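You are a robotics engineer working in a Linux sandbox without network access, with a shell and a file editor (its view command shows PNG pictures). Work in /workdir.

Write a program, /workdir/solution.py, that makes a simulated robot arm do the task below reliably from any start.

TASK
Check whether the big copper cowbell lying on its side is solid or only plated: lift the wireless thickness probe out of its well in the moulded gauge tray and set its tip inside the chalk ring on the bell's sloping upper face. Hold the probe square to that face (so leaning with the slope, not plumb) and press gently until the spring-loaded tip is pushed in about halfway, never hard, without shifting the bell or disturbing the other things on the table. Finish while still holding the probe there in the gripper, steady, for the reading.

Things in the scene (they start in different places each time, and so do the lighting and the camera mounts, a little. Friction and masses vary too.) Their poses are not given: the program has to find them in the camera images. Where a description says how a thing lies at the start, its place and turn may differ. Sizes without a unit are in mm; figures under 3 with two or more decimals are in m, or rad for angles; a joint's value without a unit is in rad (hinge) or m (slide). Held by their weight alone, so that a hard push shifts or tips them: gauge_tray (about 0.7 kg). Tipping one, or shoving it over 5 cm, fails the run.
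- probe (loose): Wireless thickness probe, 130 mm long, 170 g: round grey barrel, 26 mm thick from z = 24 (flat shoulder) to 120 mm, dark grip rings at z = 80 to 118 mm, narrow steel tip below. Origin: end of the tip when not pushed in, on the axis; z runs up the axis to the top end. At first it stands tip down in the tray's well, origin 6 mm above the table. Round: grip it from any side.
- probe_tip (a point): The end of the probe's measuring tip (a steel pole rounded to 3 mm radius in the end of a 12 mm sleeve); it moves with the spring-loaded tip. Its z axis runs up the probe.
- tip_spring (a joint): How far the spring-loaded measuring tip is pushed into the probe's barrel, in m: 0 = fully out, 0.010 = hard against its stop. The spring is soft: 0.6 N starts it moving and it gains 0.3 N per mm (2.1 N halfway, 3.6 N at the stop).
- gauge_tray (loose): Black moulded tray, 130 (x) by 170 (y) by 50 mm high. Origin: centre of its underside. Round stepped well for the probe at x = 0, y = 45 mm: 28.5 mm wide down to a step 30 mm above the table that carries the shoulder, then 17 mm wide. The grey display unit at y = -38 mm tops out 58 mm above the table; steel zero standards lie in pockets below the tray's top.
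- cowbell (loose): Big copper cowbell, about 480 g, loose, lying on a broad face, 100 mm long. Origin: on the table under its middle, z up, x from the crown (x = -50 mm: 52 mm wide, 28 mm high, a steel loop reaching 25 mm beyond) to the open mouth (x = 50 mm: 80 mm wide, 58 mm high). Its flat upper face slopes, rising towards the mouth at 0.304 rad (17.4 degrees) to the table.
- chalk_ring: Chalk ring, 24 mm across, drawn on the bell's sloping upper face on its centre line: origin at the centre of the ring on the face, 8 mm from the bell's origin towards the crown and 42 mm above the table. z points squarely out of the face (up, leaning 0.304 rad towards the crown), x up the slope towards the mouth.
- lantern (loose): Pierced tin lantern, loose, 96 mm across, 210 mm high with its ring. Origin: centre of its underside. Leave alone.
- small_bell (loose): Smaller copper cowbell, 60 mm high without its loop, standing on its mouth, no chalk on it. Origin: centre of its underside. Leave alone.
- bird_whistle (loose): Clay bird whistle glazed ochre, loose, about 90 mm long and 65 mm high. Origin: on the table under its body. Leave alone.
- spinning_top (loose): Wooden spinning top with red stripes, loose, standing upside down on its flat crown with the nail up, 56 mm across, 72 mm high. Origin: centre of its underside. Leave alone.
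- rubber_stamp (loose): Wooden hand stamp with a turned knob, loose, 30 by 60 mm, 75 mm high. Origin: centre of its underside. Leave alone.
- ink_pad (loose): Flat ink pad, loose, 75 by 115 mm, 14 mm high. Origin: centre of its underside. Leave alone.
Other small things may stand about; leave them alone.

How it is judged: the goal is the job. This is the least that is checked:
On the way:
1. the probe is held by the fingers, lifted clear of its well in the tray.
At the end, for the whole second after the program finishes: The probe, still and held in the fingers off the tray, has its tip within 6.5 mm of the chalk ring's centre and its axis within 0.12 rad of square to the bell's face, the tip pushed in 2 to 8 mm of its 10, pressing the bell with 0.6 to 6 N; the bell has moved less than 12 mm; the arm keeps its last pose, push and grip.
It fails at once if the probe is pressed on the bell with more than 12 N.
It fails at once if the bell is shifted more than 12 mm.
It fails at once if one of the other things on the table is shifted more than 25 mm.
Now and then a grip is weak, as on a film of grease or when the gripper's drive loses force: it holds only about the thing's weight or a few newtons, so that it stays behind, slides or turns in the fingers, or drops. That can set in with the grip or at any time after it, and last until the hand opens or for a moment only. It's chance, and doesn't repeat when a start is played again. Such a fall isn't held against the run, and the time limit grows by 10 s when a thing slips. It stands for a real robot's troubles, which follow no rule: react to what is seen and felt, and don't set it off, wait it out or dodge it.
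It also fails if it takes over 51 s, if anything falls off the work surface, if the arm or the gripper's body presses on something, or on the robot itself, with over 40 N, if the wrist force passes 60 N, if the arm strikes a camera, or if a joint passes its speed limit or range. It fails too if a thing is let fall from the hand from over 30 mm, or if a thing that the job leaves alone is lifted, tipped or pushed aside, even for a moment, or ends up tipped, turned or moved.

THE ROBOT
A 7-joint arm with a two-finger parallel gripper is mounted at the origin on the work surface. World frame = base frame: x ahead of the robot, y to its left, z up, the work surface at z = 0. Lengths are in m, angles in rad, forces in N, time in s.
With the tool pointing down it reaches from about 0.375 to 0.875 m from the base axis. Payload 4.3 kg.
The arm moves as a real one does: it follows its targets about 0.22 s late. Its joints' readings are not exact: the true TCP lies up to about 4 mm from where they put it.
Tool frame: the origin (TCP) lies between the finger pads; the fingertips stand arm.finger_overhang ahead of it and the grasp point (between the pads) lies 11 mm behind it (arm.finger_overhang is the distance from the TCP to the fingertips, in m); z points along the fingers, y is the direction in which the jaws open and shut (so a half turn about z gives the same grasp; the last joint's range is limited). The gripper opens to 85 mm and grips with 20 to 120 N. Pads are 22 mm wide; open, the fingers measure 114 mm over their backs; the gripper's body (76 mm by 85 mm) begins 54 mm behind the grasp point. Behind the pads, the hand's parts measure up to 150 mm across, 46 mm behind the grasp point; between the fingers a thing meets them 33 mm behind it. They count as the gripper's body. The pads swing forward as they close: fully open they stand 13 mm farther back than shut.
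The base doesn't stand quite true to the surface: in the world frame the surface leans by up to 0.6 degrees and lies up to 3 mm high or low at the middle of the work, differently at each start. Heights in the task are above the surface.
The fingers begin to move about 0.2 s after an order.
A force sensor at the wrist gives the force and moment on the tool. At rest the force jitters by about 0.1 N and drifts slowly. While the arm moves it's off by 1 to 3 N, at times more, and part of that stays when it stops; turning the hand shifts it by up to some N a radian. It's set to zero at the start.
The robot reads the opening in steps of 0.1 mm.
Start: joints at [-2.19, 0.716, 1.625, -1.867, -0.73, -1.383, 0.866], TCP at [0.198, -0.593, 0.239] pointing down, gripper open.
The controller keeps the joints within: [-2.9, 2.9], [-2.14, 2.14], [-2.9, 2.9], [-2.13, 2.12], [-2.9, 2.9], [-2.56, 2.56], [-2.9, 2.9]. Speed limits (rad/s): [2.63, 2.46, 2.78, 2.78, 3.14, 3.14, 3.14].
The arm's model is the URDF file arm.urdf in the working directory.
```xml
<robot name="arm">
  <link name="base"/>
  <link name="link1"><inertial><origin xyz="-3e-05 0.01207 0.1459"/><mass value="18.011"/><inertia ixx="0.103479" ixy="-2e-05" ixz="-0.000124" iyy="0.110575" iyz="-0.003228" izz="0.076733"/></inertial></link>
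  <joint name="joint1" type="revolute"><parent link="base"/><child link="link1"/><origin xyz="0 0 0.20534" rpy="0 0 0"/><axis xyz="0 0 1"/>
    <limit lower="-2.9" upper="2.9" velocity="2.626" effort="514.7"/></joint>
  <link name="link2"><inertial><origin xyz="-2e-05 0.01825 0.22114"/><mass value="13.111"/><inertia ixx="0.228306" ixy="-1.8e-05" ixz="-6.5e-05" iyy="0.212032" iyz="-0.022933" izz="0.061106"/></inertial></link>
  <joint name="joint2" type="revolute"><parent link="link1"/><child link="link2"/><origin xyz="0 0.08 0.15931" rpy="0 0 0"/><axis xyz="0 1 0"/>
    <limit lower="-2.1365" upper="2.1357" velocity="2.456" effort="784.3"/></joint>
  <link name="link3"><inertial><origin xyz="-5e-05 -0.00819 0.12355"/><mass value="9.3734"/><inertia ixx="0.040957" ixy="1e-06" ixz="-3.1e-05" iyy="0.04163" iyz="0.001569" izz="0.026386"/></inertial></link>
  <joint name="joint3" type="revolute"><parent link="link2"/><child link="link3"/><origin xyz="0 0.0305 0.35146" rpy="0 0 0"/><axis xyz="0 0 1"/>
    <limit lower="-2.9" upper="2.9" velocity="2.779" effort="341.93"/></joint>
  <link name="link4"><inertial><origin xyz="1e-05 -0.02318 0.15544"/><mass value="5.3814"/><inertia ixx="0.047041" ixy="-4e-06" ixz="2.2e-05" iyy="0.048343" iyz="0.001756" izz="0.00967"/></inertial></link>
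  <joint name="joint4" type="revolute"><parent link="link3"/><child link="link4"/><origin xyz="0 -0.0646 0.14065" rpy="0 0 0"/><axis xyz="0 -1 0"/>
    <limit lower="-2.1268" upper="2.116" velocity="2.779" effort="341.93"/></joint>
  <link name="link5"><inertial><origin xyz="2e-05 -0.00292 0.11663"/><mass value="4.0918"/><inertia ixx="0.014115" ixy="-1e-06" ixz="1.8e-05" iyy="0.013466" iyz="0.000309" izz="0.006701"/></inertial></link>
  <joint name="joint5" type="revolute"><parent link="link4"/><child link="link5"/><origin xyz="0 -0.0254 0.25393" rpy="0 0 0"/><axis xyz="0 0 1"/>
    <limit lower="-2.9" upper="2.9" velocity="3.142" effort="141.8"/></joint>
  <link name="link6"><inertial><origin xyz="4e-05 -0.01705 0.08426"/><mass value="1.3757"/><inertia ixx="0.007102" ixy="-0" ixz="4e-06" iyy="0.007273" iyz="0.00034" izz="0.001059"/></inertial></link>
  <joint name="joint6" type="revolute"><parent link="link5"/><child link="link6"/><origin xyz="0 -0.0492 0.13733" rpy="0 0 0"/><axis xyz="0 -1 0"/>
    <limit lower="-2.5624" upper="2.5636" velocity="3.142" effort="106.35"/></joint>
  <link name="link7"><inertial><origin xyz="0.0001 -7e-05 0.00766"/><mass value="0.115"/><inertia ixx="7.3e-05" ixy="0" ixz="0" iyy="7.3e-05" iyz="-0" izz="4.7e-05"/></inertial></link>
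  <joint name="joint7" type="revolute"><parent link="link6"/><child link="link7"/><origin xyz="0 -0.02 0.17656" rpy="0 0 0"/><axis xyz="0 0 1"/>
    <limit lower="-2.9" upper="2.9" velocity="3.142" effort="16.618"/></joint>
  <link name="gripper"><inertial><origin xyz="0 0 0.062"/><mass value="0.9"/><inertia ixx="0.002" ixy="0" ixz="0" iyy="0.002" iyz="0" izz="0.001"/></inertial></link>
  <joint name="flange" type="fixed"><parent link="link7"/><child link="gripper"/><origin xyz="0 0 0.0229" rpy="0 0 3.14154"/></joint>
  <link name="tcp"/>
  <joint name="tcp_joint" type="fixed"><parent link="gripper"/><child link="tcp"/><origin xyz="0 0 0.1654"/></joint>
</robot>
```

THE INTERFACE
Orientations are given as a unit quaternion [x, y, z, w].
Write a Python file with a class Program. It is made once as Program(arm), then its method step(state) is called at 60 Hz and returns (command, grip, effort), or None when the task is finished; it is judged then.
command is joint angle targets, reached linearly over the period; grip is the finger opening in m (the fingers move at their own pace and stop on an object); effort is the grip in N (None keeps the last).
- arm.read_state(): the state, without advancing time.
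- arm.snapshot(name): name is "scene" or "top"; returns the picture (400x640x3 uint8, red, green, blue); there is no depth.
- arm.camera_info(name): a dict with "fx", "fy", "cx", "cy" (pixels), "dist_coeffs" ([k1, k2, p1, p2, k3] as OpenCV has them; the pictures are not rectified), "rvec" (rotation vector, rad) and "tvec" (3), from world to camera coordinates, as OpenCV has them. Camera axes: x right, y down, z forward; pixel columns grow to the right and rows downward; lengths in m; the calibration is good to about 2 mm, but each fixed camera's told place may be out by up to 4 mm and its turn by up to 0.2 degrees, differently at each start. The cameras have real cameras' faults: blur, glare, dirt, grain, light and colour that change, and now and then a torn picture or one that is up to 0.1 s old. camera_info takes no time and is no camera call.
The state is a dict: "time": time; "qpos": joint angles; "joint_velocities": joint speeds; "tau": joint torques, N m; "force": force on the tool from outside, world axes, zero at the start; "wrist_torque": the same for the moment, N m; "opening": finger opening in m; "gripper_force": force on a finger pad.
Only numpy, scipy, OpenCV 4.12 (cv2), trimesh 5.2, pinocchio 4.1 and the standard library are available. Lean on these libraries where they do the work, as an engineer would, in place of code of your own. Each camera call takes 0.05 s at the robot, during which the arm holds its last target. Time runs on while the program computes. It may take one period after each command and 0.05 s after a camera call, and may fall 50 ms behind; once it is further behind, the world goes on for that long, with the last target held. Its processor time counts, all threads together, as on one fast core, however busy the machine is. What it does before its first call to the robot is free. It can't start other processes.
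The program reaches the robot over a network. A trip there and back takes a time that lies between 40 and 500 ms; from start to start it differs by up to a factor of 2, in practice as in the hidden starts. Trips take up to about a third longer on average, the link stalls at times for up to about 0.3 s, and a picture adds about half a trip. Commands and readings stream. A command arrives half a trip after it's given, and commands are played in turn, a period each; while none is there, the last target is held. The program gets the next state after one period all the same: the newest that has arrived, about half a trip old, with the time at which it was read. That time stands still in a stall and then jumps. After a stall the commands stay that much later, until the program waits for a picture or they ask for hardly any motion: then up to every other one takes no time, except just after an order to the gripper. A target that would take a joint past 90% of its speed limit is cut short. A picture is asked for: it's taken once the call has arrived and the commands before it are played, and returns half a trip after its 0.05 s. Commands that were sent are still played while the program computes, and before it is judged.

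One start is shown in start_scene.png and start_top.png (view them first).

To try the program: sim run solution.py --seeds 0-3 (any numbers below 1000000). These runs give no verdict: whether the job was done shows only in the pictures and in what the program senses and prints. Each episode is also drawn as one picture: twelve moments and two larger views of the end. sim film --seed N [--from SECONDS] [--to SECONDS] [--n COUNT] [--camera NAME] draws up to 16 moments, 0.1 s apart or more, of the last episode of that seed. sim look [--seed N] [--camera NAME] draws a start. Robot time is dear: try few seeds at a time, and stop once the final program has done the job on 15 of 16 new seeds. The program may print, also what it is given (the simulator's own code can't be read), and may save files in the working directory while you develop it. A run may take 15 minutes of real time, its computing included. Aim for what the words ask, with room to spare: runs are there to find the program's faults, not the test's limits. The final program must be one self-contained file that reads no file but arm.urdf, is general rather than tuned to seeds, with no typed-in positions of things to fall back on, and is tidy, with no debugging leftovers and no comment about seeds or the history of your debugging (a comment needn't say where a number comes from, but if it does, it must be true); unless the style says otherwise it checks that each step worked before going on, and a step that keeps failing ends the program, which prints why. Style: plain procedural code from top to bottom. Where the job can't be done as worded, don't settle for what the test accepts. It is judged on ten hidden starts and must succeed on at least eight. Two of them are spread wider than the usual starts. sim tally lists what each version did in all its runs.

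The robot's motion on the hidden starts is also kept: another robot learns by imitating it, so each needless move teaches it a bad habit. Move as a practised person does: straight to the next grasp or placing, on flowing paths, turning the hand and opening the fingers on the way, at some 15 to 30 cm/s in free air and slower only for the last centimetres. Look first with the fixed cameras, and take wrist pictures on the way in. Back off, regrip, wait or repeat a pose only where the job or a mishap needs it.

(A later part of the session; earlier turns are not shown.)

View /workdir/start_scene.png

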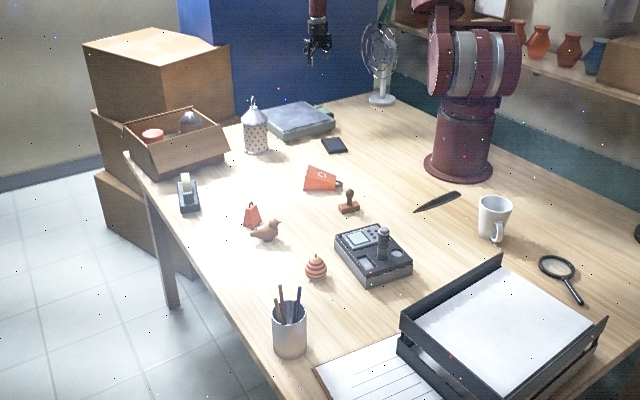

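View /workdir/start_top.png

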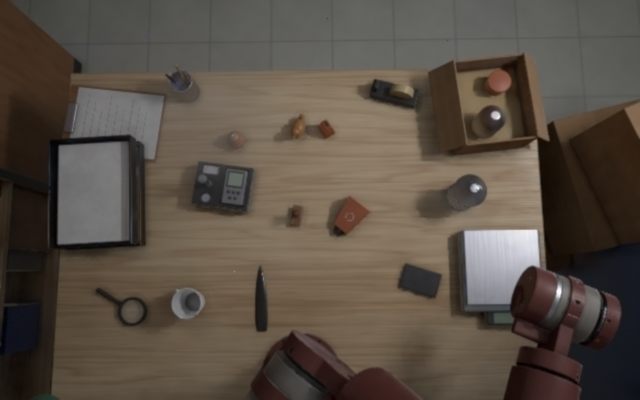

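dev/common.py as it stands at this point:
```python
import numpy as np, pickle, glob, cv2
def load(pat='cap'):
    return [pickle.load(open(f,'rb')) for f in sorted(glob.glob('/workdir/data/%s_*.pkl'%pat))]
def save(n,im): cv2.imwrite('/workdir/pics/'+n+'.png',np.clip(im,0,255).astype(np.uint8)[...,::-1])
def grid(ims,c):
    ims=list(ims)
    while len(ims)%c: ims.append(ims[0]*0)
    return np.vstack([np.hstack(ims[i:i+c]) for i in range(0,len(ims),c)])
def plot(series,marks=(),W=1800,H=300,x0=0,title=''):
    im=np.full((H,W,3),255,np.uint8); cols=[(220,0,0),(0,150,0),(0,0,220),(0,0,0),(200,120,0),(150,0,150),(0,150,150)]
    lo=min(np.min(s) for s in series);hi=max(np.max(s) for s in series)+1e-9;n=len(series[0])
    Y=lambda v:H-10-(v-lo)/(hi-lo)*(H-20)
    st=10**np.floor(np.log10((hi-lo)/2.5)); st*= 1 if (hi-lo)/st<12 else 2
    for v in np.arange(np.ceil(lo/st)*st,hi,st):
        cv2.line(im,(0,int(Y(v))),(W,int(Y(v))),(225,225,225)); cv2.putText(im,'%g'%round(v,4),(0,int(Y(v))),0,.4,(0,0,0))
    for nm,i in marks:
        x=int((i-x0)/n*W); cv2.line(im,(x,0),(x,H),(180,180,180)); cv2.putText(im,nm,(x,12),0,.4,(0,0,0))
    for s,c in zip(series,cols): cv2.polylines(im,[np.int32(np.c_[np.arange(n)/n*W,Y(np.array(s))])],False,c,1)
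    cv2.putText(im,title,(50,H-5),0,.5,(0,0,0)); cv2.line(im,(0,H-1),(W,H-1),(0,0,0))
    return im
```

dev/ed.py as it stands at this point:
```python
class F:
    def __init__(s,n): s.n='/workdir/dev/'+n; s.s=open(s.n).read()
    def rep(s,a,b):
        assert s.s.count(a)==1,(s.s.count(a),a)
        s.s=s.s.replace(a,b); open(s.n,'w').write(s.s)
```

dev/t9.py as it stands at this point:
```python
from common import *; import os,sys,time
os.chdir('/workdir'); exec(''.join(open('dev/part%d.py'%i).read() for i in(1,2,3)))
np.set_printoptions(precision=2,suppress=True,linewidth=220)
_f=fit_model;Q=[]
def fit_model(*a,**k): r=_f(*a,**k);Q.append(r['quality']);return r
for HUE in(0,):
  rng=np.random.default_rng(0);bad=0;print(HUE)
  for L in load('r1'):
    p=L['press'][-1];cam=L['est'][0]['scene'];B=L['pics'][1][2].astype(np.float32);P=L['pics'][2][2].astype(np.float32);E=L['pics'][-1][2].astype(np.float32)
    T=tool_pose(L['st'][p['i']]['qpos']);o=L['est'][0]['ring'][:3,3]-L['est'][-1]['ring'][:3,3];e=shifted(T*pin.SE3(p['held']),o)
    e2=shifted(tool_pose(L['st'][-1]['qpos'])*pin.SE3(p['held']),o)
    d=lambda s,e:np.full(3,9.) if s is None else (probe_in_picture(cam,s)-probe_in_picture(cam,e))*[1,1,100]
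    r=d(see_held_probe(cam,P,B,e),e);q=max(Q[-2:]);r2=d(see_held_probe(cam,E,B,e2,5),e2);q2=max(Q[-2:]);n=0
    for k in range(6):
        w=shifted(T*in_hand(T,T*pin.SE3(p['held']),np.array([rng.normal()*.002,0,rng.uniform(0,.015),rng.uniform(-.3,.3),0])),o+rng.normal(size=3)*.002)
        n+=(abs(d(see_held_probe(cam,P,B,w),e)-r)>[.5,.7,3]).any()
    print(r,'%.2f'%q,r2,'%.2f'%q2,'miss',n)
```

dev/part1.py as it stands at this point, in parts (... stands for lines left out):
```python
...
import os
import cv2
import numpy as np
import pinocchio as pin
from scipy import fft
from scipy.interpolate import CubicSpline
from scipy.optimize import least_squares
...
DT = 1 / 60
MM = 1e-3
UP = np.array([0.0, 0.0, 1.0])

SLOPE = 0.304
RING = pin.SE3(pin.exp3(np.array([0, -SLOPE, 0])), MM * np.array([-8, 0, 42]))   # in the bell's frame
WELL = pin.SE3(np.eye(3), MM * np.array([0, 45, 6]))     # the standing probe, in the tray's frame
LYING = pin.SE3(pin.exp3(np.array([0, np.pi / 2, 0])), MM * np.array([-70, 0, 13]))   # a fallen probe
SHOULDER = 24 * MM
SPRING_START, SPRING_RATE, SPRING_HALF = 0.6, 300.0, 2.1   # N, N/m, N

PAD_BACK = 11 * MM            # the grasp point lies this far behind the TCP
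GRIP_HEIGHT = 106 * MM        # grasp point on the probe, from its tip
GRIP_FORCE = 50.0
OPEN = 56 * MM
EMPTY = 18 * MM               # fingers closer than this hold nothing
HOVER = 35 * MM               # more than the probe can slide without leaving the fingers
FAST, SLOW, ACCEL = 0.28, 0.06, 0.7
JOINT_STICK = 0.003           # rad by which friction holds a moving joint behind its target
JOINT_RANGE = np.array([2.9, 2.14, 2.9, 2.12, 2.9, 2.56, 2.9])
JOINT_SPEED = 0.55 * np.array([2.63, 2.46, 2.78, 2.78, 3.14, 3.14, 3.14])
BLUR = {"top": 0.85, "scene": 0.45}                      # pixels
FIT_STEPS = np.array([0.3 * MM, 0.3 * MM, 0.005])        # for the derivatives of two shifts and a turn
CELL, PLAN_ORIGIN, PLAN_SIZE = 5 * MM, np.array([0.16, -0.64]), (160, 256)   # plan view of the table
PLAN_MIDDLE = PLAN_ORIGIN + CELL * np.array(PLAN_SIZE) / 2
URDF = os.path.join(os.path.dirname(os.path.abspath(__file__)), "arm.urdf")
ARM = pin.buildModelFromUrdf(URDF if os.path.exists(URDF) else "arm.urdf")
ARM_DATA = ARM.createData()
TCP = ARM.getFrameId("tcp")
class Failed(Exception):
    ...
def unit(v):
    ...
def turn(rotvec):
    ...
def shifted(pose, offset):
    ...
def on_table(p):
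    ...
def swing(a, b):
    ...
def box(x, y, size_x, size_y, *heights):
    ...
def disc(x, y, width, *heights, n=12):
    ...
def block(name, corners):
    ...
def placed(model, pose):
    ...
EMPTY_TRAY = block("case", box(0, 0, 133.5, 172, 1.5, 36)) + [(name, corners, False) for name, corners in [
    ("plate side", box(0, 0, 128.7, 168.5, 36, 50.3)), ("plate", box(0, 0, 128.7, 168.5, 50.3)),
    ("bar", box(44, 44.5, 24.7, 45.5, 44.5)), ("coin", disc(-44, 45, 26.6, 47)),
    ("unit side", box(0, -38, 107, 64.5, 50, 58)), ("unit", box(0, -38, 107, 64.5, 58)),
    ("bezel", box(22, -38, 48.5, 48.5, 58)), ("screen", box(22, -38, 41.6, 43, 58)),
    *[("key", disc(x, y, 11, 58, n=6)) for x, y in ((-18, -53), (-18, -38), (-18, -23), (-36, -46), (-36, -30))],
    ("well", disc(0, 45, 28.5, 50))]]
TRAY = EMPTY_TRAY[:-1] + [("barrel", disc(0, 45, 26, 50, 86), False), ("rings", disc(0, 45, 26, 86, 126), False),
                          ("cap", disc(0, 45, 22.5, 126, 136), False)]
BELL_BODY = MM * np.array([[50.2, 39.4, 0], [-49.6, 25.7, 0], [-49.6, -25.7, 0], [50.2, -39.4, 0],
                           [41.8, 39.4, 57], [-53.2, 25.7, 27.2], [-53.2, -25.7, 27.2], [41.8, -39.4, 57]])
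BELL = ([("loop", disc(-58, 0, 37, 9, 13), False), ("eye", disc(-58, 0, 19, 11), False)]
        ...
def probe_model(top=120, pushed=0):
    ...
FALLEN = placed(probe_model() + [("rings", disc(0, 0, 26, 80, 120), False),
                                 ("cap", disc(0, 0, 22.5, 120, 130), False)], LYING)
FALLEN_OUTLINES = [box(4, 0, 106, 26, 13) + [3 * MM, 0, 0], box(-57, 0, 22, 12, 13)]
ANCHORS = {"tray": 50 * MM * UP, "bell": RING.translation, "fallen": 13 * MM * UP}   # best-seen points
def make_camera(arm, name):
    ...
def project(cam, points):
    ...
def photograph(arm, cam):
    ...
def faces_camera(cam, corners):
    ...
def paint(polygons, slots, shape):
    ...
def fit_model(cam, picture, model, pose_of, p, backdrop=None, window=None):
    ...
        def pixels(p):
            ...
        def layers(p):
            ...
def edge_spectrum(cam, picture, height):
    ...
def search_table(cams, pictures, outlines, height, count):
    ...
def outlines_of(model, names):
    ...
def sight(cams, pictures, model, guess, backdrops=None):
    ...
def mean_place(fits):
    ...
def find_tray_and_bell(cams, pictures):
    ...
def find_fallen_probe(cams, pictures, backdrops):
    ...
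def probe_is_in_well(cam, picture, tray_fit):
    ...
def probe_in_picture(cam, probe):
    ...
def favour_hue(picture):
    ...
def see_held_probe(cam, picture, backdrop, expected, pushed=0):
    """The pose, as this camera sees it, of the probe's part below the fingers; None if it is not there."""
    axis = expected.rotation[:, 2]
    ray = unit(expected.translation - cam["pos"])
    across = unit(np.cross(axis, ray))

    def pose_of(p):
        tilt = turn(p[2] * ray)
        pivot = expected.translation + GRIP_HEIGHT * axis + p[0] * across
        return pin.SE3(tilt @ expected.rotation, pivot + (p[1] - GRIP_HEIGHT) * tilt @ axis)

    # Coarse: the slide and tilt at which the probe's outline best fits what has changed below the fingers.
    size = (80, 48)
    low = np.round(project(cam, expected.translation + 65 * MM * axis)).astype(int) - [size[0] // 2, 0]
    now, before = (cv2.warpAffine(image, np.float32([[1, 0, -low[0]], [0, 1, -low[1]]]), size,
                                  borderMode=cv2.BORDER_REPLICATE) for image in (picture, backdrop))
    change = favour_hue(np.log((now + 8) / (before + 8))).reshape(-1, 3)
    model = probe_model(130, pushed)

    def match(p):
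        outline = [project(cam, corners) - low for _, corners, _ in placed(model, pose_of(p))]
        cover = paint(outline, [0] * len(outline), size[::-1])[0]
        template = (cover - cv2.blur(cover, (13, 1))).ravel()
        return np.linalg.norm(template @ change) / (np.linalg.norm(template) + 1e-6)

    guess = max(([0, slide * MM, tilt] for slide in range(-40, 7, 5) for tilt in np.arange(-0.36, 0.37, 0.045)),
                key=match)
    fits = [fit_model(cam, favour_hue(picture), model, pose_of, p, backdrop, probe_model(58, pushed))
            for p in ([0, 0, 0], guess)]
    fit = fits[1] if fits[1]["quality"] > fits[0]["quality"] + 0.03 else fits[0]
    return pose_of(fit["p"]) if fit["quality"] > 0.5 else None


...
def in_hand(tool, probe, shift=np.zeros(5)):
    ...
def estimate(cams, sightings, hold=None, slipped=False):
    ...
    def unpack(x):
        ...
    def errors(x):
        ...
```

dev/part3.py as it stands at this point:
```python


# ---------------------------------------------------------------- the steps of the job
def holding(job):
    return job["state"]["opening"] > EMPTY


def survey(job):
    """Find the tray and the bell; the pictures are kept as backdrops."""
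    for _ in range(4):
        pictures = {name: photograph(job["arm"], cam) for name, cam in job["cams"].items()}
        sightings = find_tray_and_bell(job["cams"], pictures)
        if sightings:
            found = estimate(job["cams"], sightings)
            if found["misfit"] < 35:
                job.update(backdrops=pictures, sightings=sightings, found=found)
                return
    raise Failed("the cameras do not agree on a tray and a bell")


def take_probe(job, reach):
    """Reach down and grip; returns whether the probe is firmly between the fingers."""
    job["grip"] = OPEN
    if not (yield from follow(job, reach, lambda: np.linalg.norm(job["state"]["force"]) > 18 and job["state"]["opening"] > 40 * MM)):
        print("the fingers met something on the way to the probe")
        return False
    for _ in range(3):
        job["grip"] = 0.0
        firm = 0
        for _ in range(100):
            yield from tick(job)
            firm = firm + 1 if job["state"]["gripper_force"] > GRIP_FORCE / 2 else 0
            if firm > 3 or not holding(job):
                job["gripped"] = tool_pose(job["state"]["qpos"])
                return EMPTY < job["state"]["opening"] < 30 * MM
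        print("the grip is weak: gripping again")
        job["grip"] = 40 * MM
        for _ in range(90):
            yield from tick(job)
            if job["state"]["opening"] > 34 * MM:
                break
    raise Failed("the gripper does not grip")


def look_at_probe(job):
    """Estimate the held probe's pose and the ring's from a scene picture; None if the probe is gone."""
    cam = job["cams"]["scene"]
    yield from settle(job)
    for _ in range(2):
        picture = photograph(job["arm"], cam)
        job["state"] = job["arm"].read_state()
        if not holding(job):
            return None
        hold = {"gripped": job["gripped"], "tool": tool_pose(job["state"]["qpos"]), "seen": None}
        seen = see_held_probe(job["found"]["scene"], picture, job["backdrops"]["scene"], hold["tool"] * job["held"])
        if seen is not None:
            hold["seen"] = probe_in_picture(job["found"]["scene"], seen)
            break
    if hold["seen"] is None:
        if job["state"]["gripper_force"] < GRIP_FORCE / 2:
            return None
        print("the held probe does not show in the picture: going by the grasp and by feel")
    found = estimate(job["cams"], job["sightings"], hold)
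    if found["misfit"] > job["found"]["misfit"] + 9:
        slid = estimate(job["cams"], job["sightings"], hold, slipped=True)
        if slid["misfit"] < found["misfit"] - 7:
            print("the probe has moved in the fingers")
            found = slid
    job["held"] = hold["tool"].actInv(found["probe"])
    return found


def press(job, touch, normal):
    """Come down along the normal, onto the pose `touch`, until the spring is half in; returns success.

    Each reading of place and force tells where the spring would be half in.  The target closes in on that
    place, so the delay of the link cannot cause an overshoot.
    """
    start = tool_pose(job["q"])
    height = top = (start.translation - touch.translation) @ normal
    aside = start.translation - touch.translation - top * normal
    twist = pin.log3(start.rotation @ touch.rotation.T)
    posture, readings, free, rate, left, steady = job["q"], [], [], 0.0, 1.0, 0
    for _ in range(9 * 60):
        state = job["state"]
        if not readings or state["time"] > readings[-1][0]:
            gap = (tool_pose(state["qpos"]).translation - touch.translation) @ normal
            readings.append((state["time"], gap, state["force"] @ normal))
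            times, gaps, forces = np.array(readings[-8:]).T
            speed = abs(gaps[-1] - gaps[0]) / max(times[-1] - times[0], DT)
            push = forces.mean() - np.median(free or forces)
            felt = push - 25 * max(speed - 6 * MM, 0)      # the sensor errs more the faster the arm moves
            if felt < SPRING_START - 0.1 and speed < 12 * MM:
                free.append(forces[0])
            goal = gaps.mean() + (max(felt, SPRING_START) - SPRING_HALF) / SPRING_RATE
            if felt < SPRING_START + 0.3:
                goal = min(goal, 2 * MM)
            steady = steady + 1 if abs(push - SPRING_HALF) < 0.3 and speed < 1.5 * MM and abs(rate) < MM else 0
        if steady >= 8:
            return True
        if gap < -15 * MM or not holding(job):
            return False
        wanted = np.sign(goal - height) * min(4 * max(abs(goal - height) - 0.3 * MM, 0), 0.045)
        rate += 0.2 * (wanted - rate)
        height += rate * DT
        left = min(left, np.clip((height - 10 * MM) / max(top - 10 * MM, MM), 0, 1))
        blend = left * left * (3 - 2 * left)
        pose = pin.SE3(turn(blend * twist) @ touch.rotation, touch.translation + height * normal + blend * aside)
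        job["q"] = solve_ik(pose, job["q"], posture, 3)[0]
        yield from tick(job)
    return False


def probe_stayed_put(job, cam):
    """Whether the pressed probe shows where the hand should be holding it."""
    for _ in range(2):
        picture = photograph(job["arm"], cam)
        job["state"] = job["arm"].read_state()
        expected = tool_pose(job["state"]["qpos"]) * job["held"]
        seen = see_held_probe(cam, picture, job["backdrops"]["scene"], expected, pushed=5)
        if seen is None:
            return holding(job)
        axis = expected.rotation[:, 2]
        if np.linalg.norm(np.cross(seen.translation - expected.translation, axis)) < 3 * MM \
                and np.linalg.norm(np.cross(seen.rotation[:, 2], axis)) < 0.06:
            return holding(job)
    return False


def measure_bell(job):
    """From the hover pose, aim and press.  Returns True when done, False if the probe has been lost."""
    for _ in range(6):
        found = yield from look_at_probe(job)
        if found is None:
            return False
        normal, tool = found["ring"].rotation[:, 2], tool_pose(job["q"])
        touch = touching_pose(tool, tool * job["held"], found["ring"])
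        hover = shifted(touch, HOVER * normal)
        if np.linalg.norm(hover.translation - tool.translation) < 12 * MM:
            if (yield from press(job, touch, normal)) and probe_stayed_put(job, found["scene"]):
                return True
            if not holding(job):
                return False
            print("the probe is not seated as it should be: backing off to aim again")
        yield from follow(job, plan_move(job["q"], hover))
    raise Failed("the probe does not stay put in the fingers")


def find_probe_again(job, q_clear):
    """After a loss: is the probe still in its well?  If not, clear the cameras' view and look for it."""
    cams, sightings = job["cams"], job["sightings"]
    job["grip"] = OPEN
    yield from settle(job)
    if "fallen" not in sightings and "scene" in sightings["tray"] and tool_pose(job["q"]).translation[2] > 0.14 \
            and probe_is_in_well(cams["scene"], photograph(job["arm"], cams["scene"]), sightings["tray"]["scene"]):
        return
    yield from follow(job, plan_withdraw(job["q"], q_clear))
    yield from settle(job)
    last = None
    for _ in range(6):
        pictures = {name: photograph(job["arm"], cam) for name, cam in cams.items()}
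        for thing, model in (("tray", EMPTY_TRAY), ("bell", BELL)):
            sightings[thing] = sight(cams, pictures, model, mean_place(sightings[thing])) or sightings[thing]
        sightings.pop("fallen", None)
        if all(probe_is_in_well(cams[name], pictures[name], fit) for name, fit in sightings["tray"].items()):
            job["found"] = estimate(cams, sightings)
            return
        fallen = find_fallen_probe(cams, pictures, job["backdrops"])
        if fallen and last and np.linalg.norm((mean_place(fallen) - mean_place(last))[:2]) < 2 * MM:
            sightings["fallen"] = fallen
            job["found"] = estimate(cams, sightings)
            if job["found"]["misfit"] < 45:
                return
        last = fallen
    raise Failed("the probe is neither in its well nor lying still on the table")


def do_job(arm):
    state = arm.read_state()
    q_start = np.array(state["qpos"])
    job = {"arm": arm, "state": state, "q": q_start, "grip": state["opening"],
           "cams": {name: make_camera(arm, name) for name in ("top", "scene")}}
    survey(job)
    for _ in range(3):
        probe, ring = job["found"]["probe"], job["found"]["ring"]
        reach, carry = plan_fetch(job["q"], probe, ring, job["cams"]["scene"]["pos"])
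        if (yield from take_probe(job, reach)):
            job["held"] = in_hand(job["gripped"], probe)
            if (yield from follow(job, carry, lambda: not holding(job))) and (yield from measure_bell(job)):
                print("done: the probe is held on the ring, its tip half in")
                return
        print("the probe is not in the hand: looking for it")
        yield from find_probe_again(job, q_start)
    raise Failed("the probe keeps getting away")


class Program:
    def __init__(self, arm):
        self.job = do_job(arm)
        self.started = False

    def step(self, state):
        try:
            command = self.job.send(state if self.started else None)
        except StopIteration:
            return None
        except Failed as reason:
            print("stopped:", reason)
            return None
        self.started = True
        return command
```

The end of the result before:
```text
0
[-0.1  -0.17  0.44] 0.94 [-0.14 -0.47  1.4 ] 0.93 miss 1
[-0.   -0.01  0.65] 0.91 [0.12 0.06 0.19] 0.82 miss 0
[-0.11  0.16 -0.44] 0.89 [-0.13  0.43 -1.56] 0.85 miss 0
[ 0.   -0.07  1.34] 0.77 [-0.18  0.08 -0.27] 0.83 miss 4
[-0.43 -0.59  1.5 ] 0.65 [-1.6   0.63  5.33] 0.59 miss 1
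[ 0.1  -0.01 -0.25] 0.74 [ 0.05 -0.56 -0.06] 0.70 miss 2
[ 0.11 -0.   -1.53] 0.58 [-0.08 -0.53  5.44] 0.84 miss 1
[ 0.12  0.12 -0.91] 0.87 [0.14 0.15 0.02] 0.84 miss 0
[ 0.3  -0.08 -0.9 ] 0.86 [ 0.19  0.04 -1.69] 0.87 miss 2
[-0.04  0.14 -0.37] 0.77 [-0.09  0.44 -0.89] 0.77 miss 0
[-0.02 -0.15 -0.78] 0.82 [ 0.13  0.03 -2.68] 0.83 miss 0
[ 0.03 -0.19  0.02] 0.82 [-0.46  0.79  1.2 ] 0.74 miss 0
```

```bash
cd /workdir/dev; cat > t10.py <<'E'
from common import *; import os,sys,time
os.chdir('/workdir'); exec(''.join(open('dev/part%d.py'%i).read() for i in(1,2,3)))
np.set_printoptions(precision=2,suppress=True,linewidth=220)
_f=fit_model;Q=[]
def fit_model(*a,**k): r=_f(*a,**k);Q.append((np.array(a[4])*[1e3,1e3,1],r['p']*[1e3,1e3,1],round(float(r['quality']),2)));return r
rng=np.random.default_rng(0);N=0
for i,L in enumerate(load('r1')):
    p=L['press'][-1];cam=L['est'][0]['scene'];B=L['pics'][1][2].astype(np.float32);P=L['pics'][2][2].astype(np.float32)
    T=tool_pose(L['st'][p['i']]['qpos']);o=L['est'][0]['ring'][:3,3]-L['est'][-1]['ring'][:3,3];e=shifted(T*pin.SE3(p['held']),o)
    d=lambda s,e:np.full(3,9.) if s is None else (probe_in_picture(cam,s)-probe_in_picture(cam,e))*[1,1,100]
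    r=d(see_held_probe(cam,P,B,e),e)
    for k in range(8):
        sh=np.array([rng.normal()*.002,0,rng.uniform(0,.015),rng.uniform(-.3,.3),0])
        w=shifted(T*in_hand(T,T*pin.SE3(p['held']),sh),o+rng.normal(size=3)*.002)
        t=time.time();x=d(see_held_probe(cam,P,B,w),e)-r;t=time.time()-t
        if (abs(x)>[.5,.7,3]).any(): print(i,sh*[1e3,1,1e3,1,1],x,Q[-2:]);N+=1
print(N,t)
E
OMP_NUM_THREADS=1 python t10.py
```

```text
0 [1.81 0.   5.76 0.3  0.  ] [ 0.07 -0.88  0.06] [(array([0., 0., 0.]), array([18.77,  5.2 , -0.34]), -0.27), (array([  0.  , -10.  ,  -0.18]), array([  3.36, -11.99,  -0.24]), 0.88)]
0 [-1.31  0.   13.34  0.26  0.  ] [ 0.07 -0.87 -0.07] [(array([0., 0., 0.]), array([18.7 , 13.12, -0.4 ]), -0.49), (array([  0.  , -20.  ,  -0.23]), array([ -2.43, -18.47,  -0.21]), 0.88)]
3 [ 0.85  0.   13.65 -0.27  0.  ] [9.   9.07 7.66] [(array([0., 0., 0.]), array([ 8.32,  1.98, -0.22]), -0.03), (array([0.  , 5.  , 0.36]), array([13.56,  1.18,  0.17]), -0.1)]
3 [-0.22  0.    5.48 -0.25  0.  ] [-0.24  0.27 -3.8 ] [(array([0., 0., 0.]), array([14.43,  3.91, -0.08]), -0.22), (array([0.  , 5.  , 0.36]), array([ 1.95, -0.09,  0.19]), 0.72)]
3 [-1.02  0.    1.9   0.22  0.  ] [9.   9.07 7.66] [(array([0., 0., 0.]), array([ 15.  , -12.28,  -0.36]), 0.31), (array([  0., -30.,  -0.]), array([ 7.16, -4.58, -0.2 ]), -0.15)]
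3 [-4.8   0.   14.65  0.17  0.  ] [9.   9.07 7.66] [(array([0., 0., 0.]), array([ 7.79,  7.04, -0.2 ]), 0.0), (array([ 0.  ,  5.  , -0.14]), array([ -2.48, -11.64,  -0.16]), 0.22)]
3 [ 2.06  0.    3.71 -0.22  0.  ] [9.   9.07 7.66] [(array([0., 0., 0.]), array([13.89, -1.39, -0.07]), 0.03), (array([  0.  , -25.  ,   0.36]), array([ 1.2 , -3.5 ,  0.22]), -0.03)]
4 [ 6.13  0.    9.51 -0.    0.  ] [9.43 9.59 7.5 ] [(array([0., 0., 0.]), array([10.51, -4.81, -0.15]), 0.28), (array([  0.  , -30.  ,   0.18]), array([ -5.74, -26.73,   0.24]), 0.31)]
5 [-1.93  0.    7.22  0.19  0.  ] [8.9  9.01 9.25] [(array([0., 0., 0.]), array([10.2 , 15.22, -0.3 ]), 0.24), (array([ 0.  ,  5.  , -0.32]), array([-2.57,  1.09, -0.21]), 0.45)]
5 [-2.44  0.    6.34  0.23  0.  ] [8.9  9.01 9.25] [(array([0., 0., 0.]), array([ 9.18, 18.56, -0.34]), 0.31), (array([ 0.  ,  5.  , -0.36]), array([-3.86, -0.12, -0.25]), 0.44)]
5 [1.71 0.   4.83 0.18 0.  ] [8.9  9.01 9.25] [(array([0., 0., 0.]), array([ 7.41,  1.55, -0.19]), 0.49), (array([ 0.  ,  5.  , -0.18]), array([ 7.5 ,  1.64, -0.2 ]), 0.49)]
5 [-2.67  0.   14.61  0.    0.  ] [8.9  9.01 9.25] [(array([0., 0., 0.]), array([-1.99, -3.33, -0.02]), 0.5), (array([ 0.  ,  5.  , -0.14]), array([-2.03,  4.47, -0.02]), 0.38)]
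6 [-2.87  0.   14.01  0.11  0.  ] [ 8.89  9.   10.53] [(array([0., 0., 0.]), array([-1.27,  2.91, -0.04]), 0.42), (array([  0.  , -10.  ,   0.04]), array([11.68, -5.61, -0.02]), -0.04)]
6 [-7.54  0.    5.88  0.15  0.  ] [ 8.89  9.   10.53] [(array([0., 0., 0.]), array([ 5.57,  3.62, -0.05]), -0.04), (array([ 0.  ,  5.  , -0.23]), array([-5.73,  0.26, -0.12]), 0.48)]
6 [-1.11  0.    4.95  0.27  0.  ] [ 8.89  9.   10.53] [(array([0., 0., 0.]), array([12.21,  3.34, -0.19]), -0.12), (array([  0.  , -20.  ,  -0.14]), array([-6.94, -7.45, -0.12]), 0.29)]
6 [-0.75  0.   13.25  0.17  0.  ] [ 8.89  9.   10.53] [(array([0., 0., 0.]), array([25.44, -0.57, -0.33]), 0.03), (array([  0.  , -20.  ,  -0.05]), array([ -8.86, -15.54,  -0.01]), 0.2)]
7 [-1.53  0.    5.29  0.01  0.  ] [ 0.12 -1.3   0.43] [(array([0., 0., 0.]), array([ 0.15, -4.34, -0.02]), 0.79), (array([  0., -10.,  -0.]), array([ 1.21, -8.84, -0.03]), 0.8)]
8 [-2.18  0.   10.21  0.2   0.  ] [8.7  9.08 9.9 ] [(array([0., 0., 0.]), array([ 8.87, -1.31, -0.1 ]), 0.08), (array([  0., -30.,  -0.]), array([-17.9 , -29.31,   0.18]), 0.13)]
8 [-0.41  0.   14.07 -0.24  0.  ] [8.7  9.08 9.9 ] [(array([0., 0., 0.]), array([-16.05,   4.68,   0.27]), 0.02), (array([0.  , 0.  , 0.31]), array([ 7.66, -0.22,  0.25]), 0.06)]
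8 [ 0.73  0.   12.46 -0.2   0.  ] [8.7  9.08 9.9 ] [(array([0., 0., 0.]), array([ 7.93,  4.58, -0.06]), 0.2), (array([  0.  , -40.  ,   0.27]), array([ -6.12, -36.13,   0.31]), 0.3)]
8 [-2.68  0.    8.62  0.29  0.  ] [8.7  9.08 9.9 ] [(array([0., 0., 0.]), array([ 8.99, -1.59, -0.19]), 0.07), (array([  0.  , -35.  ,  -0.09]), array([ -9.47, -27.85,   0.01]), 0.16)]
8 [-0.88  0.    8.04  0.1   0.  ] [8.7  9.08 9.9 ] [(array([0., 0., 0.]), array([-2.09, -5.99, -0.09]), 0.3), (array([  0.  , -35.  ,   0.09]), array([-14.36, -30.46,   0.21]), 0.2)]
9 [-1.08  0.    5.82 -0.2   0.  ] [9.04 8.86 9.37] [(array([0., 0., 0.]), array([-3.29, -0.8 ,  0.03]), 0.01), (array([  0.  , -10.  ,  -0.05]), array([-13.46,  -9.19,   0.05]), 0.19)]
9 [-0.17  0.   12.23 -0.17  0.  ] [9.04 8.86 9.37] [(array([0., 0., 0.]), array([ 2.35,  0.2 , -0.06]), 0.42), (array([ 0.  ,  5.  , -0.09]), array([-0.11,  4.57, -0.09]), 0.24)]
9 [ 2.14  0.   11.6   0.19  0.  ] [9.04 8.86 9.37] [(array([0., 0., 0.]), array([ 9.34, -2.05, -0.13]), 0.13), (array([  0.  , -30.  ,   0.09]), array([  7.02, -27.66,   0.01]), 0.5)]
10 [ 2.46  0.   11.6   0.    0.  ] [ 0.45 -0.99  2.14] [(array([0., 0., 0.]), array([ 1.91, -5.04,  0.01]), 0.8), (array([  0.  , -10.  ,   0.04]), array([ 3.87, -8.22, -0.01]), 0.81)]
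26 0.18274283409118652
```

```bash
cd /workdir/dev; python - <<'E'
from ed import F
a=F('part1.py')
s=a.s;i=s.index('    # Coarse: the slide');j=s.index('    return pose_of(fit["p"]) if')
a.rep(s[i:j],'''    # Coarse: the slide and tilt at which one colour explains the probe's pixels better than the backdrop does.
    size = (80, 48)
    low = np.round(project(cam, expected.translation + 65 * MM * axis)).astype(int) - [size[0] // 2, 0]
    now, before = (cv2.warpAffine(image, np.float32([[1, 0, -low[0]], [0, 1, -low[1]]]), size,
                                  borderMode=cv2.BORDER_REPLICATE) for image in (picture, backdrop))
    now, before = (favour_hue(np.log(cv2.medianBlur(image, 3) + 8)) for image in (now, before))
    shade = cv2.medianBlur(np.clip(128 + 200 * (now - before), 0, 255).astype(np.uint8), 25) / 200 - 0.64
    novelty = np.linalg.norm(now - before - shade, axis=2)
    model = probe_model(130, pushed)

    def match(p):
        outline = [project(cam, corners) - low for _, corners, _ in placed(model, pose_of(p))]
        inside = paint(outline, [0] * len(outline), size[::-1])[0] > 0.5
        return (novelty[inside] - np.linalg.norm(now[inside] - now[inside].mean(0), axis=1) - 0.03).sum()

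    guess = max(([0, slide * MM, tilt] for slide in range(-40, 7, 5) for tilt in np.arange(-0.36, 0.37, 0.045)),
                key=match)
    fits = [fit_model(cam, favour_hue(picture), model, pose_of, p, backdrop, probe_model(58, pushed))
            for p in ([0, 0, 0], guess)]
    fit = fits[1] if fits[1]["quality"] > fits[0]["quality"] + 0.02 else fits[0]
''')
E
OMP_NUM_THREADS=1 python t10.py
```

```text
0 [1.81 0.   5.76 0.3  0.  ] [ 0.07 -0.88  0.06] [(array([0., 0., 0.]), array([18.77,  5.2 , -0.34]), -0.27), (array([  0.  , -10.  ,  -0.18]), array([  3.36, -11.99,  -0.24]), 0.88)]
0 [-1.31  0.   13.34  0.26  0.  ] [ 0.07 -0.87 -0.07] [(array([0., 0., 0.]), array([18.7 , 13.12, -0.4 ]), -0.49), (array([  0.  , -20.  ,  -0.23]), array([ -2.43, -18.47,  -0.21]), 0.88)]
4 [-0.95  0.    1.33  0.29  0.  ] [ 1.49 -2.53 -0.61] [(array([0., 0., 0.]), array([14.6 , 17.75, -0.3 ]), -0.31), (array([ 0.  ,  5.  , -0.32]), array([-1.45,  3.31, -0.29]), 0.56)]
4 [ 1.16  0.   11.49  0.25  0.  ] [9.42 9.63 7.26] [(array([0., 0., 0.]), array([ 3.2 , 11.18, -0.24]), 0.5), (array([ 0.  ,  5.  , -0.18]), array([ 2.82,  5.89, -0.24]), 0.46)]
4 [ 6.13  0.    9.51 -0.    0.  ] [ 1.2  -2.21 -0.15] [(array([0., 0., 0.]), array([10.51, -4.81, -0.15]), 0.28), (array([0.  , 5.  , 0.18]), array([7.4 , 1.13, 0.02]), 0.56)]
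5 [-1.93  0.    7.22  0.19  0.  ] [8.9  9.01 9.25] [(array([0., 0., 0.]), array([10.2 , 15.22, -0.3 ]), 0.24), (array([ 0.  ,  0.  , -0.27]), array([-2.82, -1.27, -0.2 ]), 0.48)]
5 [-0.98  0.   12.52 -0.07  0.  ] [ 1.39 -3.04 -1.13] [(array([0., 0., 0.]), array([3.58, 0.17, 0.05]), 0.5), (array([0.  , 5.  , 0.09]), array([3.52, 0.22, 0.05]), 0.51)]
5 [-2.44  0.    6.34  0.23  0.  ] [8.9  9.01 9.25] [(array([0., 0., 0.]), array([ 9.18, 18.56, -0.34]), 0.31), (array([ 0.  ,  5.  , -0.36]), array([-3.86, -0.12, -0.25]), 0.44)]
5 [1.71 0.   4.83 0.18 0.  ] [8.9  9.01 9.25] [(array([0., 0., 0.]), array([ 7.41,  1.55, -0.19]), 0.49), (array([ 0.  ,  5.  , -0.05]), array([ 7.44,  1.93, -0.19]), 0.49)]
5 [-0.37  0.   10.56  0.19  0.  ] [8.9  9.01 9.25] [(array([0., 0., 0.]), array([ 5.05,  4.47, -0.13]), 0.24), (array([ 0.  ,  5.  , -0.23]), array([ 0.45,  1.22, -0.21]), 0.49)]
5 [-2.67  0.   14.61  0.    0.  ] [8.9  9.01 9.25] [(array([0., 0., 0.]), array([-1.99, -3.33, -0.02]), 0.5), (array([ 0.  ,  5.  , -0.09]), array([-1.99,  0.24, -0.02]), 0.41)]
5 [ 2.84  0.   10.52 -0.12  0.  ] [ 1.34 -2.82 -1.11] [(array([0., 0., 0.]), array([-15.18,  -6.16,   0.19]), 0.1), (array([0.  , 5.  , 0.13]), array([2.83, 7.1 , 0.1 ]), 0.55)]
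6 [-2.87  0.   14.01  0.11  0.  ] [ 8.89  9.04 10.46] [(array([0., 0., 0.]), array([-1.27,  2.91, -0.04]), 0.42), (array([ 0.  ,  5.  , -0.05]), array([-1.55,  3.01, -0.04]), 0.44)]
6 [-7.54  0.    5.88  0.15  0.  ] [ 8.89  9.04 10.46] [(array([0., 0., 0.]), array([ 5.57,  3.62, -0.05]), -0.04), (array([ 0.  ,  5.  , -0.18]), array([-5.83,  0.28, -0.12]), 0.46)]
6 [-1.11  0.    4.95  0.27  0.  ] [ 8.89  9.04 10.46] [(array([0., 0., 0.]), array([12.21,  3.34, -0.19]), -0.12), (array([ 0.  ,  5.  , -0.23]), array([-1.97,  0.3 , -0.21]), 0.47)]
6 [-0.75  0.   13.25  0.17  0.  ] [ 8.89  9.04 10.46] [(array([0., 0., 0.]), array([25.44, -0.57, -0.33]), 0.03), (array([ 0.  ,  5.  , -0.14]), array([-2.9 ,  1.15, -0.11]), 0.43)]
7 [-2.85  0.   10.44 -0.22  0.  ] [ 0.37 -1.2  -0.13] [(array([0., 0., 0.]), array([-2.86, -3.38,  0.17]), 0.79), (array([0.  , 5.  , 0.13]), array([-2.27,  2.78,  0.17]), 0.71)]
7 [-3.06  0.    3.58  0.19  0.  ] [ 0.24 -2.01  0.62] [(array([0., 0., 0.]), array([ 2.74, -9.47, -0.19]), 0.68), (array([ 0.  ,  5.  , -0.14]), array([ 1.99, -2.74, -0.19]), 0.74)]
7 [-0.73  0.    0.27  0.05  0.  ] [ 0.26 -1.32  0.12] [(array([0., 0., 0.]), array([ 7.41, -7.64, -0.16]), 0.55), (array([ 0.  ,  5.  , -0.14]), array([-4.41, -0.19, -0.05]), 0.8)]
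7 [-1.53  0.    5.29  0.01  0.  ] [ 0.12 -1.3   0.43] [(array([0., 0., 0.]), array([ 0.15, -4.34, -0.02]), 0.79), (array([ 0.,  5., -0.]), array([-0.25,  2.77, -0.  ]), 0.67)]
7 [-2.19  0.    2.44  0.21  0.  ] [ 0.57 -2.04  0.12] [(array([0., 0., 0.]), array([-1.02,  2.98, -0.07]), -0.36), (array([ 0.  ,  5.  , -0.27]), array([-2.66, -1.54, -0.21]), 0.76)]
8 [ 0.73  0.   12.46 -0.2   0.  ] [ 0.06 -0.73  0.36] [(array([0., 0., 0.]), array([ 7.93,  4.58, -0.06]), 0.2), (array([  0.  , -10.  ,   0.09]), array([ -4.71, -13.37,   0.14]), 0.71)]
10 [-0.79  0.    5.81  0.07  0.  ] [ 1.21 -3.72  1.79] [(array([0., 0., 0.]), array([-1.06,  1.29, -0.06]), 0.7), (array([ 0.  ,  5.  , -0.09]), array([-1.14,  1.22, -0.06]), 0.69)]
10 [1.09 0.   9.19 0.07 0.  ] [ 0.43 -1.5   1.32] [(array([0., 0., 0.]), array([ 0.88, -3.71, -0.06]), 0.75), (array([ 0.  ,  5.  , -0.05]), array([ 0.75,  3.39, -0.06]), 0.69)]
10 [-1.43  0.   12.65 -0.25  0.  ] [ 1.23 -3.12  0.96] [(array([0., 0., 0.]), array([-5.04,  0.64,  0.23]), 0.71), (array([0.  , 5.  , 0.13]), array([-5.14,  0.65,  0.23]), 0.7)]
10 [ 0.44  0.    7.25 -0.19  0.  ] [ 1.24 -3.17  0.72] [(array([0., 0., 0.]), array([-14.26,  -0.04,   0.24]), -0.26), (array([0.  , 5.  , 0.18]), array([1.14, 3.81, 0.17]), 0.7)]
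10 [-2.68  0.    7.73  0.2   0.  ] [ 0.69 -1.99  2.03] [(array([0., 0., 0.]), array([-4.26,  2.98, -0.19]), 0.6), (array([ 0.  ,  5.  , -0.27]), array([-4.55, -5.01, -0.19]), 0.75)]
10 [ 2.46  0.   11.6   0.    0.  ] [ 0.45 -0.99  2.14] [(array([0., 0., 0.]), array([ 1.91, -5.04,  0.01]), 0.8), (array([0.  , 5.  , 0.04]), array([2.87, 3.1 , 0.01]), 0.68)]
10 [3.85 0.   7.27 0.3  0.  ] [ 0.84 -2.2   1.61] [(array([0., 0., 0.]), array([-16.38,   5.94,   0.24]), -0.52), (array([ 0.  ,  0.  , -0.27]), array([ 1.24, -6.94, -0.31]), 0.76)]
11 [-0.66  0.   10.96  0.04  0.  ] [ 0.5  -1.69  0.3 ] [(array([0., 0., 0.]), array([-2.02, -6.97, -0.04]), 0.73), (array([ 0.  ,  0.  , -0.09]), array([-1.88, -1.7 , -0.05]), 0.68)]
11 [0.28 0.   9.17 0.1  0.  ] [ 0.19 -0.71  0.07] [(array([0., 0., 0.]), array([ 1.82, -8.16, -0.1 ]), 0.76), (array([ 0.  ,  5.  , -0.09]), array([ 1.7 , -4.81, -0.1 ]), 0.74)]
31 0.2476499080657959
```

```bash
cd /workdir/dev; python - <<'E'
from ed import F
a=F('part1.py')
s=a.s;i=s.index('    def match(p):');j=s.index('    fits = [fit_model(cam, favour_hue')
a.rep(s[i:j],'''    def match(p):
        outline = [project(cam, corners) - low for _, corners, _ in placed(model, pose_of(p))]
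        parts = [cover > 0.5 for cover in paint(outline, [0, 1, 1], size[::-1])[:-1]]
        return sum((novelty[part] - np.linalg.norm(now[part] - now[part].mean(0), axis=1)).sum()
                   for part in parts if part.any())

    guess = max((np.array([0, slide * MM, tilt]) for slide in range(-36, 1, 12)
                 for tilt in np.arange(-0.36, 0.37, 0.045)), key=match)
    guess = max((guess + [side * MM, slide * MM, -side / 80] for side in (0, -5, 5) for slide in range(-9, 10, 3)),
                key=match)
''')
a.rep("at which one colour explains the probe's pixels better than the backdrop does.","at which even colours explain the probe's pixels better than the backdrop.")
E
OMP_NUM_THREADS=1 python t10.py
```

```text
0 [-4.65  0.    0.5   0.14  0.  ] [ 0.01 -0.75  0.82] [(array([0., 0., 0.]), array([10.86, -1.35, -0.13]), -0.04), (array([-5.  ,  0.  , -0.07]), array([-3.45, -2.05, -0.1 ]), 0.91)]
0 [1.81 0.   5.76 0.3  0.  ] [ 0.07 -0.88  0.06] [(array([0., 0., 0.]), array([18.77,  5.2 , -0.34]), -0.27), (array([ 0.  , -9.  , -0.18]), array([  3.36, -11.99,  -0.24]), 0.88)]
0 [-1.31  0.   13.34  0.26  0.  ] [ 0.05 -0.95  0.51] [(array([0., 0., 0.]), array([18.7 , 13.12, -0.4 ]), -0.49), (array([ -5.  , -18.  ,  -0.16]), array([ -2.87, -18.15,  -0.2 ]), 0.88)]
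5 [-1.93  0.    7.22  0.19  0.  ] [8.9  9.01 9.25] [(array([0., 0., 0.]), array([10.2 , 15.22, -0.3 ]), 0.24), (array([ 0.  ,  0.  , -0.27]), array([-2.82, -1.27, -0.2 ]), 0.48)]
5 [-0.98  0.   12.52 -0.07  0.  ] [ 1.39 -3.04 -1.13] [(array([0., 0., 0.]), array([3.58, 0.17, 0.05]), 0.5), (array([5.  , 0.  , 0.03]), array([ 3.37, -0.09,  0.06]), 0.51)]
5 [-2.44  0.    6.34  0.23  0.  ] [8.9  9.01 9.25] [(array([0., 0., 0.]), array([ 9.18, 18.56, -0.34]), 0.31), (array([ 0.  , -3.  , -0.32]), array([-3.78, -1.19, -0.25]), 0.5)]
5 [1.71 0.   4.83 0.18 0.  ] [8.9  9.01 9.25] [(array([0., 0., 0.]), array([ 7.41,  1.55, -0.19]), 0.49), (array([ 0.  ,  9.  , -0.05]), array([ 7.62,  4.57, -0.2 ]), 0.47)]
5 [-0.37  0.   10.56  0.19  0.  ] [8.9  9.01 9.25] [(array([0., 0., 0.]), array([ 5.05,  4.47, -0.13]), 0.24), (array([ 5.  ,  0.  , -0.29]), array([ 0.3 ,  1.09, -0.21]), 0.49)]
5 [-2.67  0.   14.61  0.    0.  ] [8.9  9.01 9.25] [(array([0., 0., 0.]), array([-1.99, -3.33, -0.02]), 0.5), (array([ 5.  ,  0.  , -0.15]), array([-2.  , -3.28, -0.02]), 0.49)]
5 [ 2.84  0.   10.52 -0.12  0.  ] [ 1.35 -2.94 -1.16] [(array([0., 0., 0.]), array([-15.18,  -6.16,   0.19]), 0.1), (array([5.  , 9.  , 0.07]), array([2.94, 7.42, 0.1 ]), 0.51)]
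6 [-1.11  0.    4.95  0.27  0.  ] [ 8.88  9.04 10.58] [(array([0., 0., 0.]), array([12.21,  3.34, -0.19]), -0.12), (array([ 0.  ,  0.  , -0.23]), array([-2.09,  0.39, -0.21]), 0.44)]
7 [-0.73  0.    0.27  0.05  0.  ] [ 0.35 -1.63 -0.42] [(array([0., 0., 0.]), array([ 7.41, -7.64, -0.16]), 0.55), (array([ 0.  ,  9.  , -0.14]), array([-4.03,  0.88, -0.06]), 0.74)]
7 [-1.53  0.    5.29  0.01  0.  ] [ 0.12 -1.3   0.43] [(array([0., 0., 0.]), array([ 0.15, -4.34, -0.02]), 0.79), (array([ 0.,  3., -0.]), array([-0.26,  2.7 , -0.  ]), 0.68)]
10 [-0.79  0.    5.81  0.07  0.  ] [ 1.21 -3.72  1.79] [(array([0., 0., 0.]), array([-1.06,  1.29, -0.06]), 0.7), (array([ 0.  ,  3.  , -0.09]), array([-0.96,  1.24, -0.07]), 0.68)]
10 [-1.43  0.   12.65 -0.25  0.  ] [ 1.23 -3.12  0.96] [(array([0., 0., 0.]), array([-5.04,  0.64,  0.23]), 0.71), (array([0.  , 3.  , 0.13]), array([-5.12,  0.63,  0.23]), 0.7)]
10 [ 0.44  0.    7.25 -0.19  0.  ] [ 1.07 -3.11  1.33] [(array([0., 0., 0.]), array([-14.26,  -0.04,   0.24]), -0.26), (array([5.  , 6.  , 0.12]), array([1.05, 3.46, 0.18]), 0.69)]
10 [-2.68  0.    7.73  0.2   0.  ] [ 1.78 -3.75 -0.95] [(array([0., 0., 0.]), array([-4.26,  2.98, -0.19]), 0.6), (array([-5.  ,  3.  , -0.21]), array([-3.58,  1.14, -0.22]), 0.74)]
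10 [ 2.46  0.   11.6   0.    0.  ] [ 0.45 -0.99  2.14] [(array([0., 0., 0.]), array([ 1.91, -5.04,  0.01]), 0.8), (array([ 5.  , -6.  , -0.02]), array([ 3.73, -8.39, -0.01]), 0.81)]
10 [3.85 0.   7.27 0.3  0.  ] [ 0.84 -2.2   1.61] [(array([0., 0., 0.]), array([-16.38,   5.94,   0.24]), -0.52), (array([ 0.  ,  0.  , -0.27]), array([ 1.24, -6.94, -0.31]), 0.76)]
11 [-0.66  0.   10.96  0.04  0.  ] [ 0.5  -1.69  0.3 ] [(array([0., 0., 0.]), array([-2.02, -6.97, -0.04]), 0.73), (array([ 0.  ,  3.  , -0.09]), array([-2.15, -6.93, -0.04]), 0.74)]
20 0.16591978073120117
```

```bash
cd /workdir/dev; python - <<'E'
from ed import F
c=F('part3.py');a=F('part1.py')
c.rep(''' > 18 and job["state"]["opening"] > 40 * MM)):''',''' > 15)):''')
c.rep('''    found = estimate(job["cams"], job["sightings"], hold)
''','''        job["doubtful"] = True
    found = estimate(job["cams"], job["sightings"], hold)
''')
c.rep('''            found = slid
''','''            found, job["doubtful"] = slid, True
''')
c.rep('''                goal = min(goal, 2 * MM)
''','''                goal = min(goal, creep_from)
''')
c.rep('''    posture, readings, free,''','''    creep_from = 13 * MM if job["doubtful"] else 2 * MM
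    posture, readings, free,''')
c.rep('''            job["held"] = in_hand(job["gripped"], probe)
''','''            job.update(held=in_hand(job["gripped"], probe), doubtful="fallen" in job["sightings"])
''')
c.rep('''        axis = expected.rotation[:, 2]
        if np.linalg.norm(np.cross(seen.translation - expected.translation, axis)) < 3 * MM \\
                and np.linalg.norm(np.cross(seen.rotation[:, 2], axis)) < 0.06:
            return holding(job)
''','''        if alike(seen, expected):
            return holding(job)
''')
c.rep('''        if seen is None:
            return holding(job)
        if alike(seen, expected):
''','''        if seen is None or in_line(seen, expected):
''')
c.rep('def probe_stayed_put','''def in_line(probe, other):
    """Whether two poses of the probe have nearly the same axis."""
    relative = other.actInv(probe)
    return np.linalg.norm((relative * (SHOULDER * UP))[:2]) < 3 * MM and relative.rotation[2, 2] > np.cos(0.09)


def probe_stayed_put''')
c.rep('''    for _ in range(6):
        found = yield from look_at_probe(job)''','''    questioned = None       # the grip that a picture of the pressed probe has called into question
    for _ in range(6):
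        found = yield from look_at_probe(job)''')
c.rep('''            if (yield from press(job, touch, normal)) and probe_stayed_put(job, found["scene"]):
                return True
''','''            if (yield from press(job, touch, normal)):
                confirmed = questioned is not None and in_line(job["held"], questioned)
                if confirmed or probe_stayed_put(job, found["scene"]):
                    return True
                questioned = job["held"]
''')
c.rep('''            push = forces.mean() - np.median(free or forces)
''','''            push = forces.mean() - np.median(free or forces) - SPRING_DRAG
''')
a.rep('''SPRING_START, SPRING_RATE, SPRING_HALF = 0.6, 300.0, 2.1   # N, N/m, N
''','''SPRING_START, SPRING_RATE, SPRING_HALF = 0.6, 300.0, 2.1   # N, N/m, N
SPRING_DRAG = 0.15            # N that the wrist feels on top of the spring while the tip goes in
''')
E
cat > t11.py <<'E'
from common import *; import os,sys,time
os.chdir('/workdir'); exec(''.join(open('dev/part%d.py'%i).read() for i in(1,2,3)))
np.set_printoptions(precision=2,suppress=True,linewidth=220)
q0=np.array([-2.19, 0.716, 1.625, -1.867, -0.73, -1.383, 0.866]);eye=np.array([1.21,.99,.83]);rng=np.random.default_rng(1);R=[];lying=len(sys.argv)>1
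for k in range(250 if not lying else 100):
    s=rng.choice([-1,1]);t=[rng.uniform(.38,.70),s*rng.uniform(.05,.36),rng.uniform(-1,1)];b=[rng.uniform(.42,.68),-s*rng.uniform(.1,.34),rng.uniform(-1,1)]
    pr=on_table(t)*WELL if not lying else on_table([rng.uniform(.42,.7),rng.uniform(-.3,.3),rng.uniform(-3.2,3.2)])*LYING;ring=on_table(b)*RING;t0=time.time()
    try: r,c=plan_fetch(q0,pr,ring,eye)
    except Failed as e: print('FAIL',pr.translation,pr.rotation[:,2],np.array(b));continue
    t0=time.time()-t0;A=np.vstack([q0,r,c]);P=np.array([tool_pose(q).translation for q in A]);g=tool_pose(r[-1]);H=in_hand(g,pr)
    tip=np.array([ring.actInv(tool_pose(q)*H).translation for q in c]);tz=np.array([(tool_pose(q)*H).translation for q in c]);far=(np.linalg.norm(tz[:,:2]-pr.translation[:2],axis=1)>.03)&(np.linalg.norm(tz[:,:2]-ring.translation[:2],axis=1)>.04)
    w=plan_withdraw(c[len(c)//2],q0)
    R.append([len(r)/60,len(c)/60,abs(np.diff(A,axis=0)).max()*60,abs(np.diff(A,2,axis=0)).max()*3600,(JOINT_RANGE-abs(A)).min(),np.arccos(-g.rotation[2,2]),np.linalg.norm(P[:,:2],axis=1).min(),np.linalg.norm(tip[-1]-[0,0,HOVER])*1e3,tz[far,2].min() if far.any() else .1,abs(c[-1][2]),abs(w[-1]-q0).max(),t0])
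R=np.array(R);print('reach carry vmax amax margin lean rmin err tipz q3 back cpu');print(np.percentile(R,[0,10,50,90,100],axis=0),len(R),(R[:,5]>.1).mean())
E
OMP_NUM_THREADS=1 python t11.py > o1 & OMP_NUM_THREADS=1 python t11.py l >o2; wait; cat o1 o2
```

```text
reach carry vmax amax margin lean rmin err tipz q3 back cpu
[[ 2.5   1.8   1.12 14.01  0.04   nan  0.37  0.    0.11  0.    0.    0.18]
 [ 2.93  2.18  1.24 23.1   0.08   nan  0.42  0.    0.11  0.04  0.    0.24]
 [ 3.85  2.72  1.52 25.73  0.09   nan  0.47  0.    0.11  0.23  0.    0.29]
 [ 4.75  3.25  1.54 27.78  0.14   nan  0.55  0.    0.11  0.52  0.    0.39]
 [ 5.12  3.93  1.54 29.18  0.22   nan  0.61  0.    0.12  0.92  0.    0.61]] 250 0.028
Traceback (most recent call last):
  File "/workdir/dev/t11.py", line 12, in <module>
    w=plan_withdraw(c[len(c)//2],q0)
  File "<string>", line 643, in plan_withdraw
  File "<string>", line 537, in plan_move
Failed: the path is out of the arm's reach
/workdir/dev/t11.py:13: RuntimeWarning: invalid value encountered in arccos
  R.append([len(r)/60,len(c)/60,abs(np.diff(A,axis=0)).max()*60,abs(np.diff(A,2,axis=0)).max()*3600,(JOINT_RANGE-abs(A)).min(),np.arccos(-g.rotation[2,2]),np.linalg.norm(P[:,:2],axis=1).min(),np.linalg.norm(tip[-1]-[0,0,HOVER])*1e3,tz[far,2].min() if far.any() else .1,abs(c[-1][2]),abs(w[-1]-q0).max(),t0])
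```

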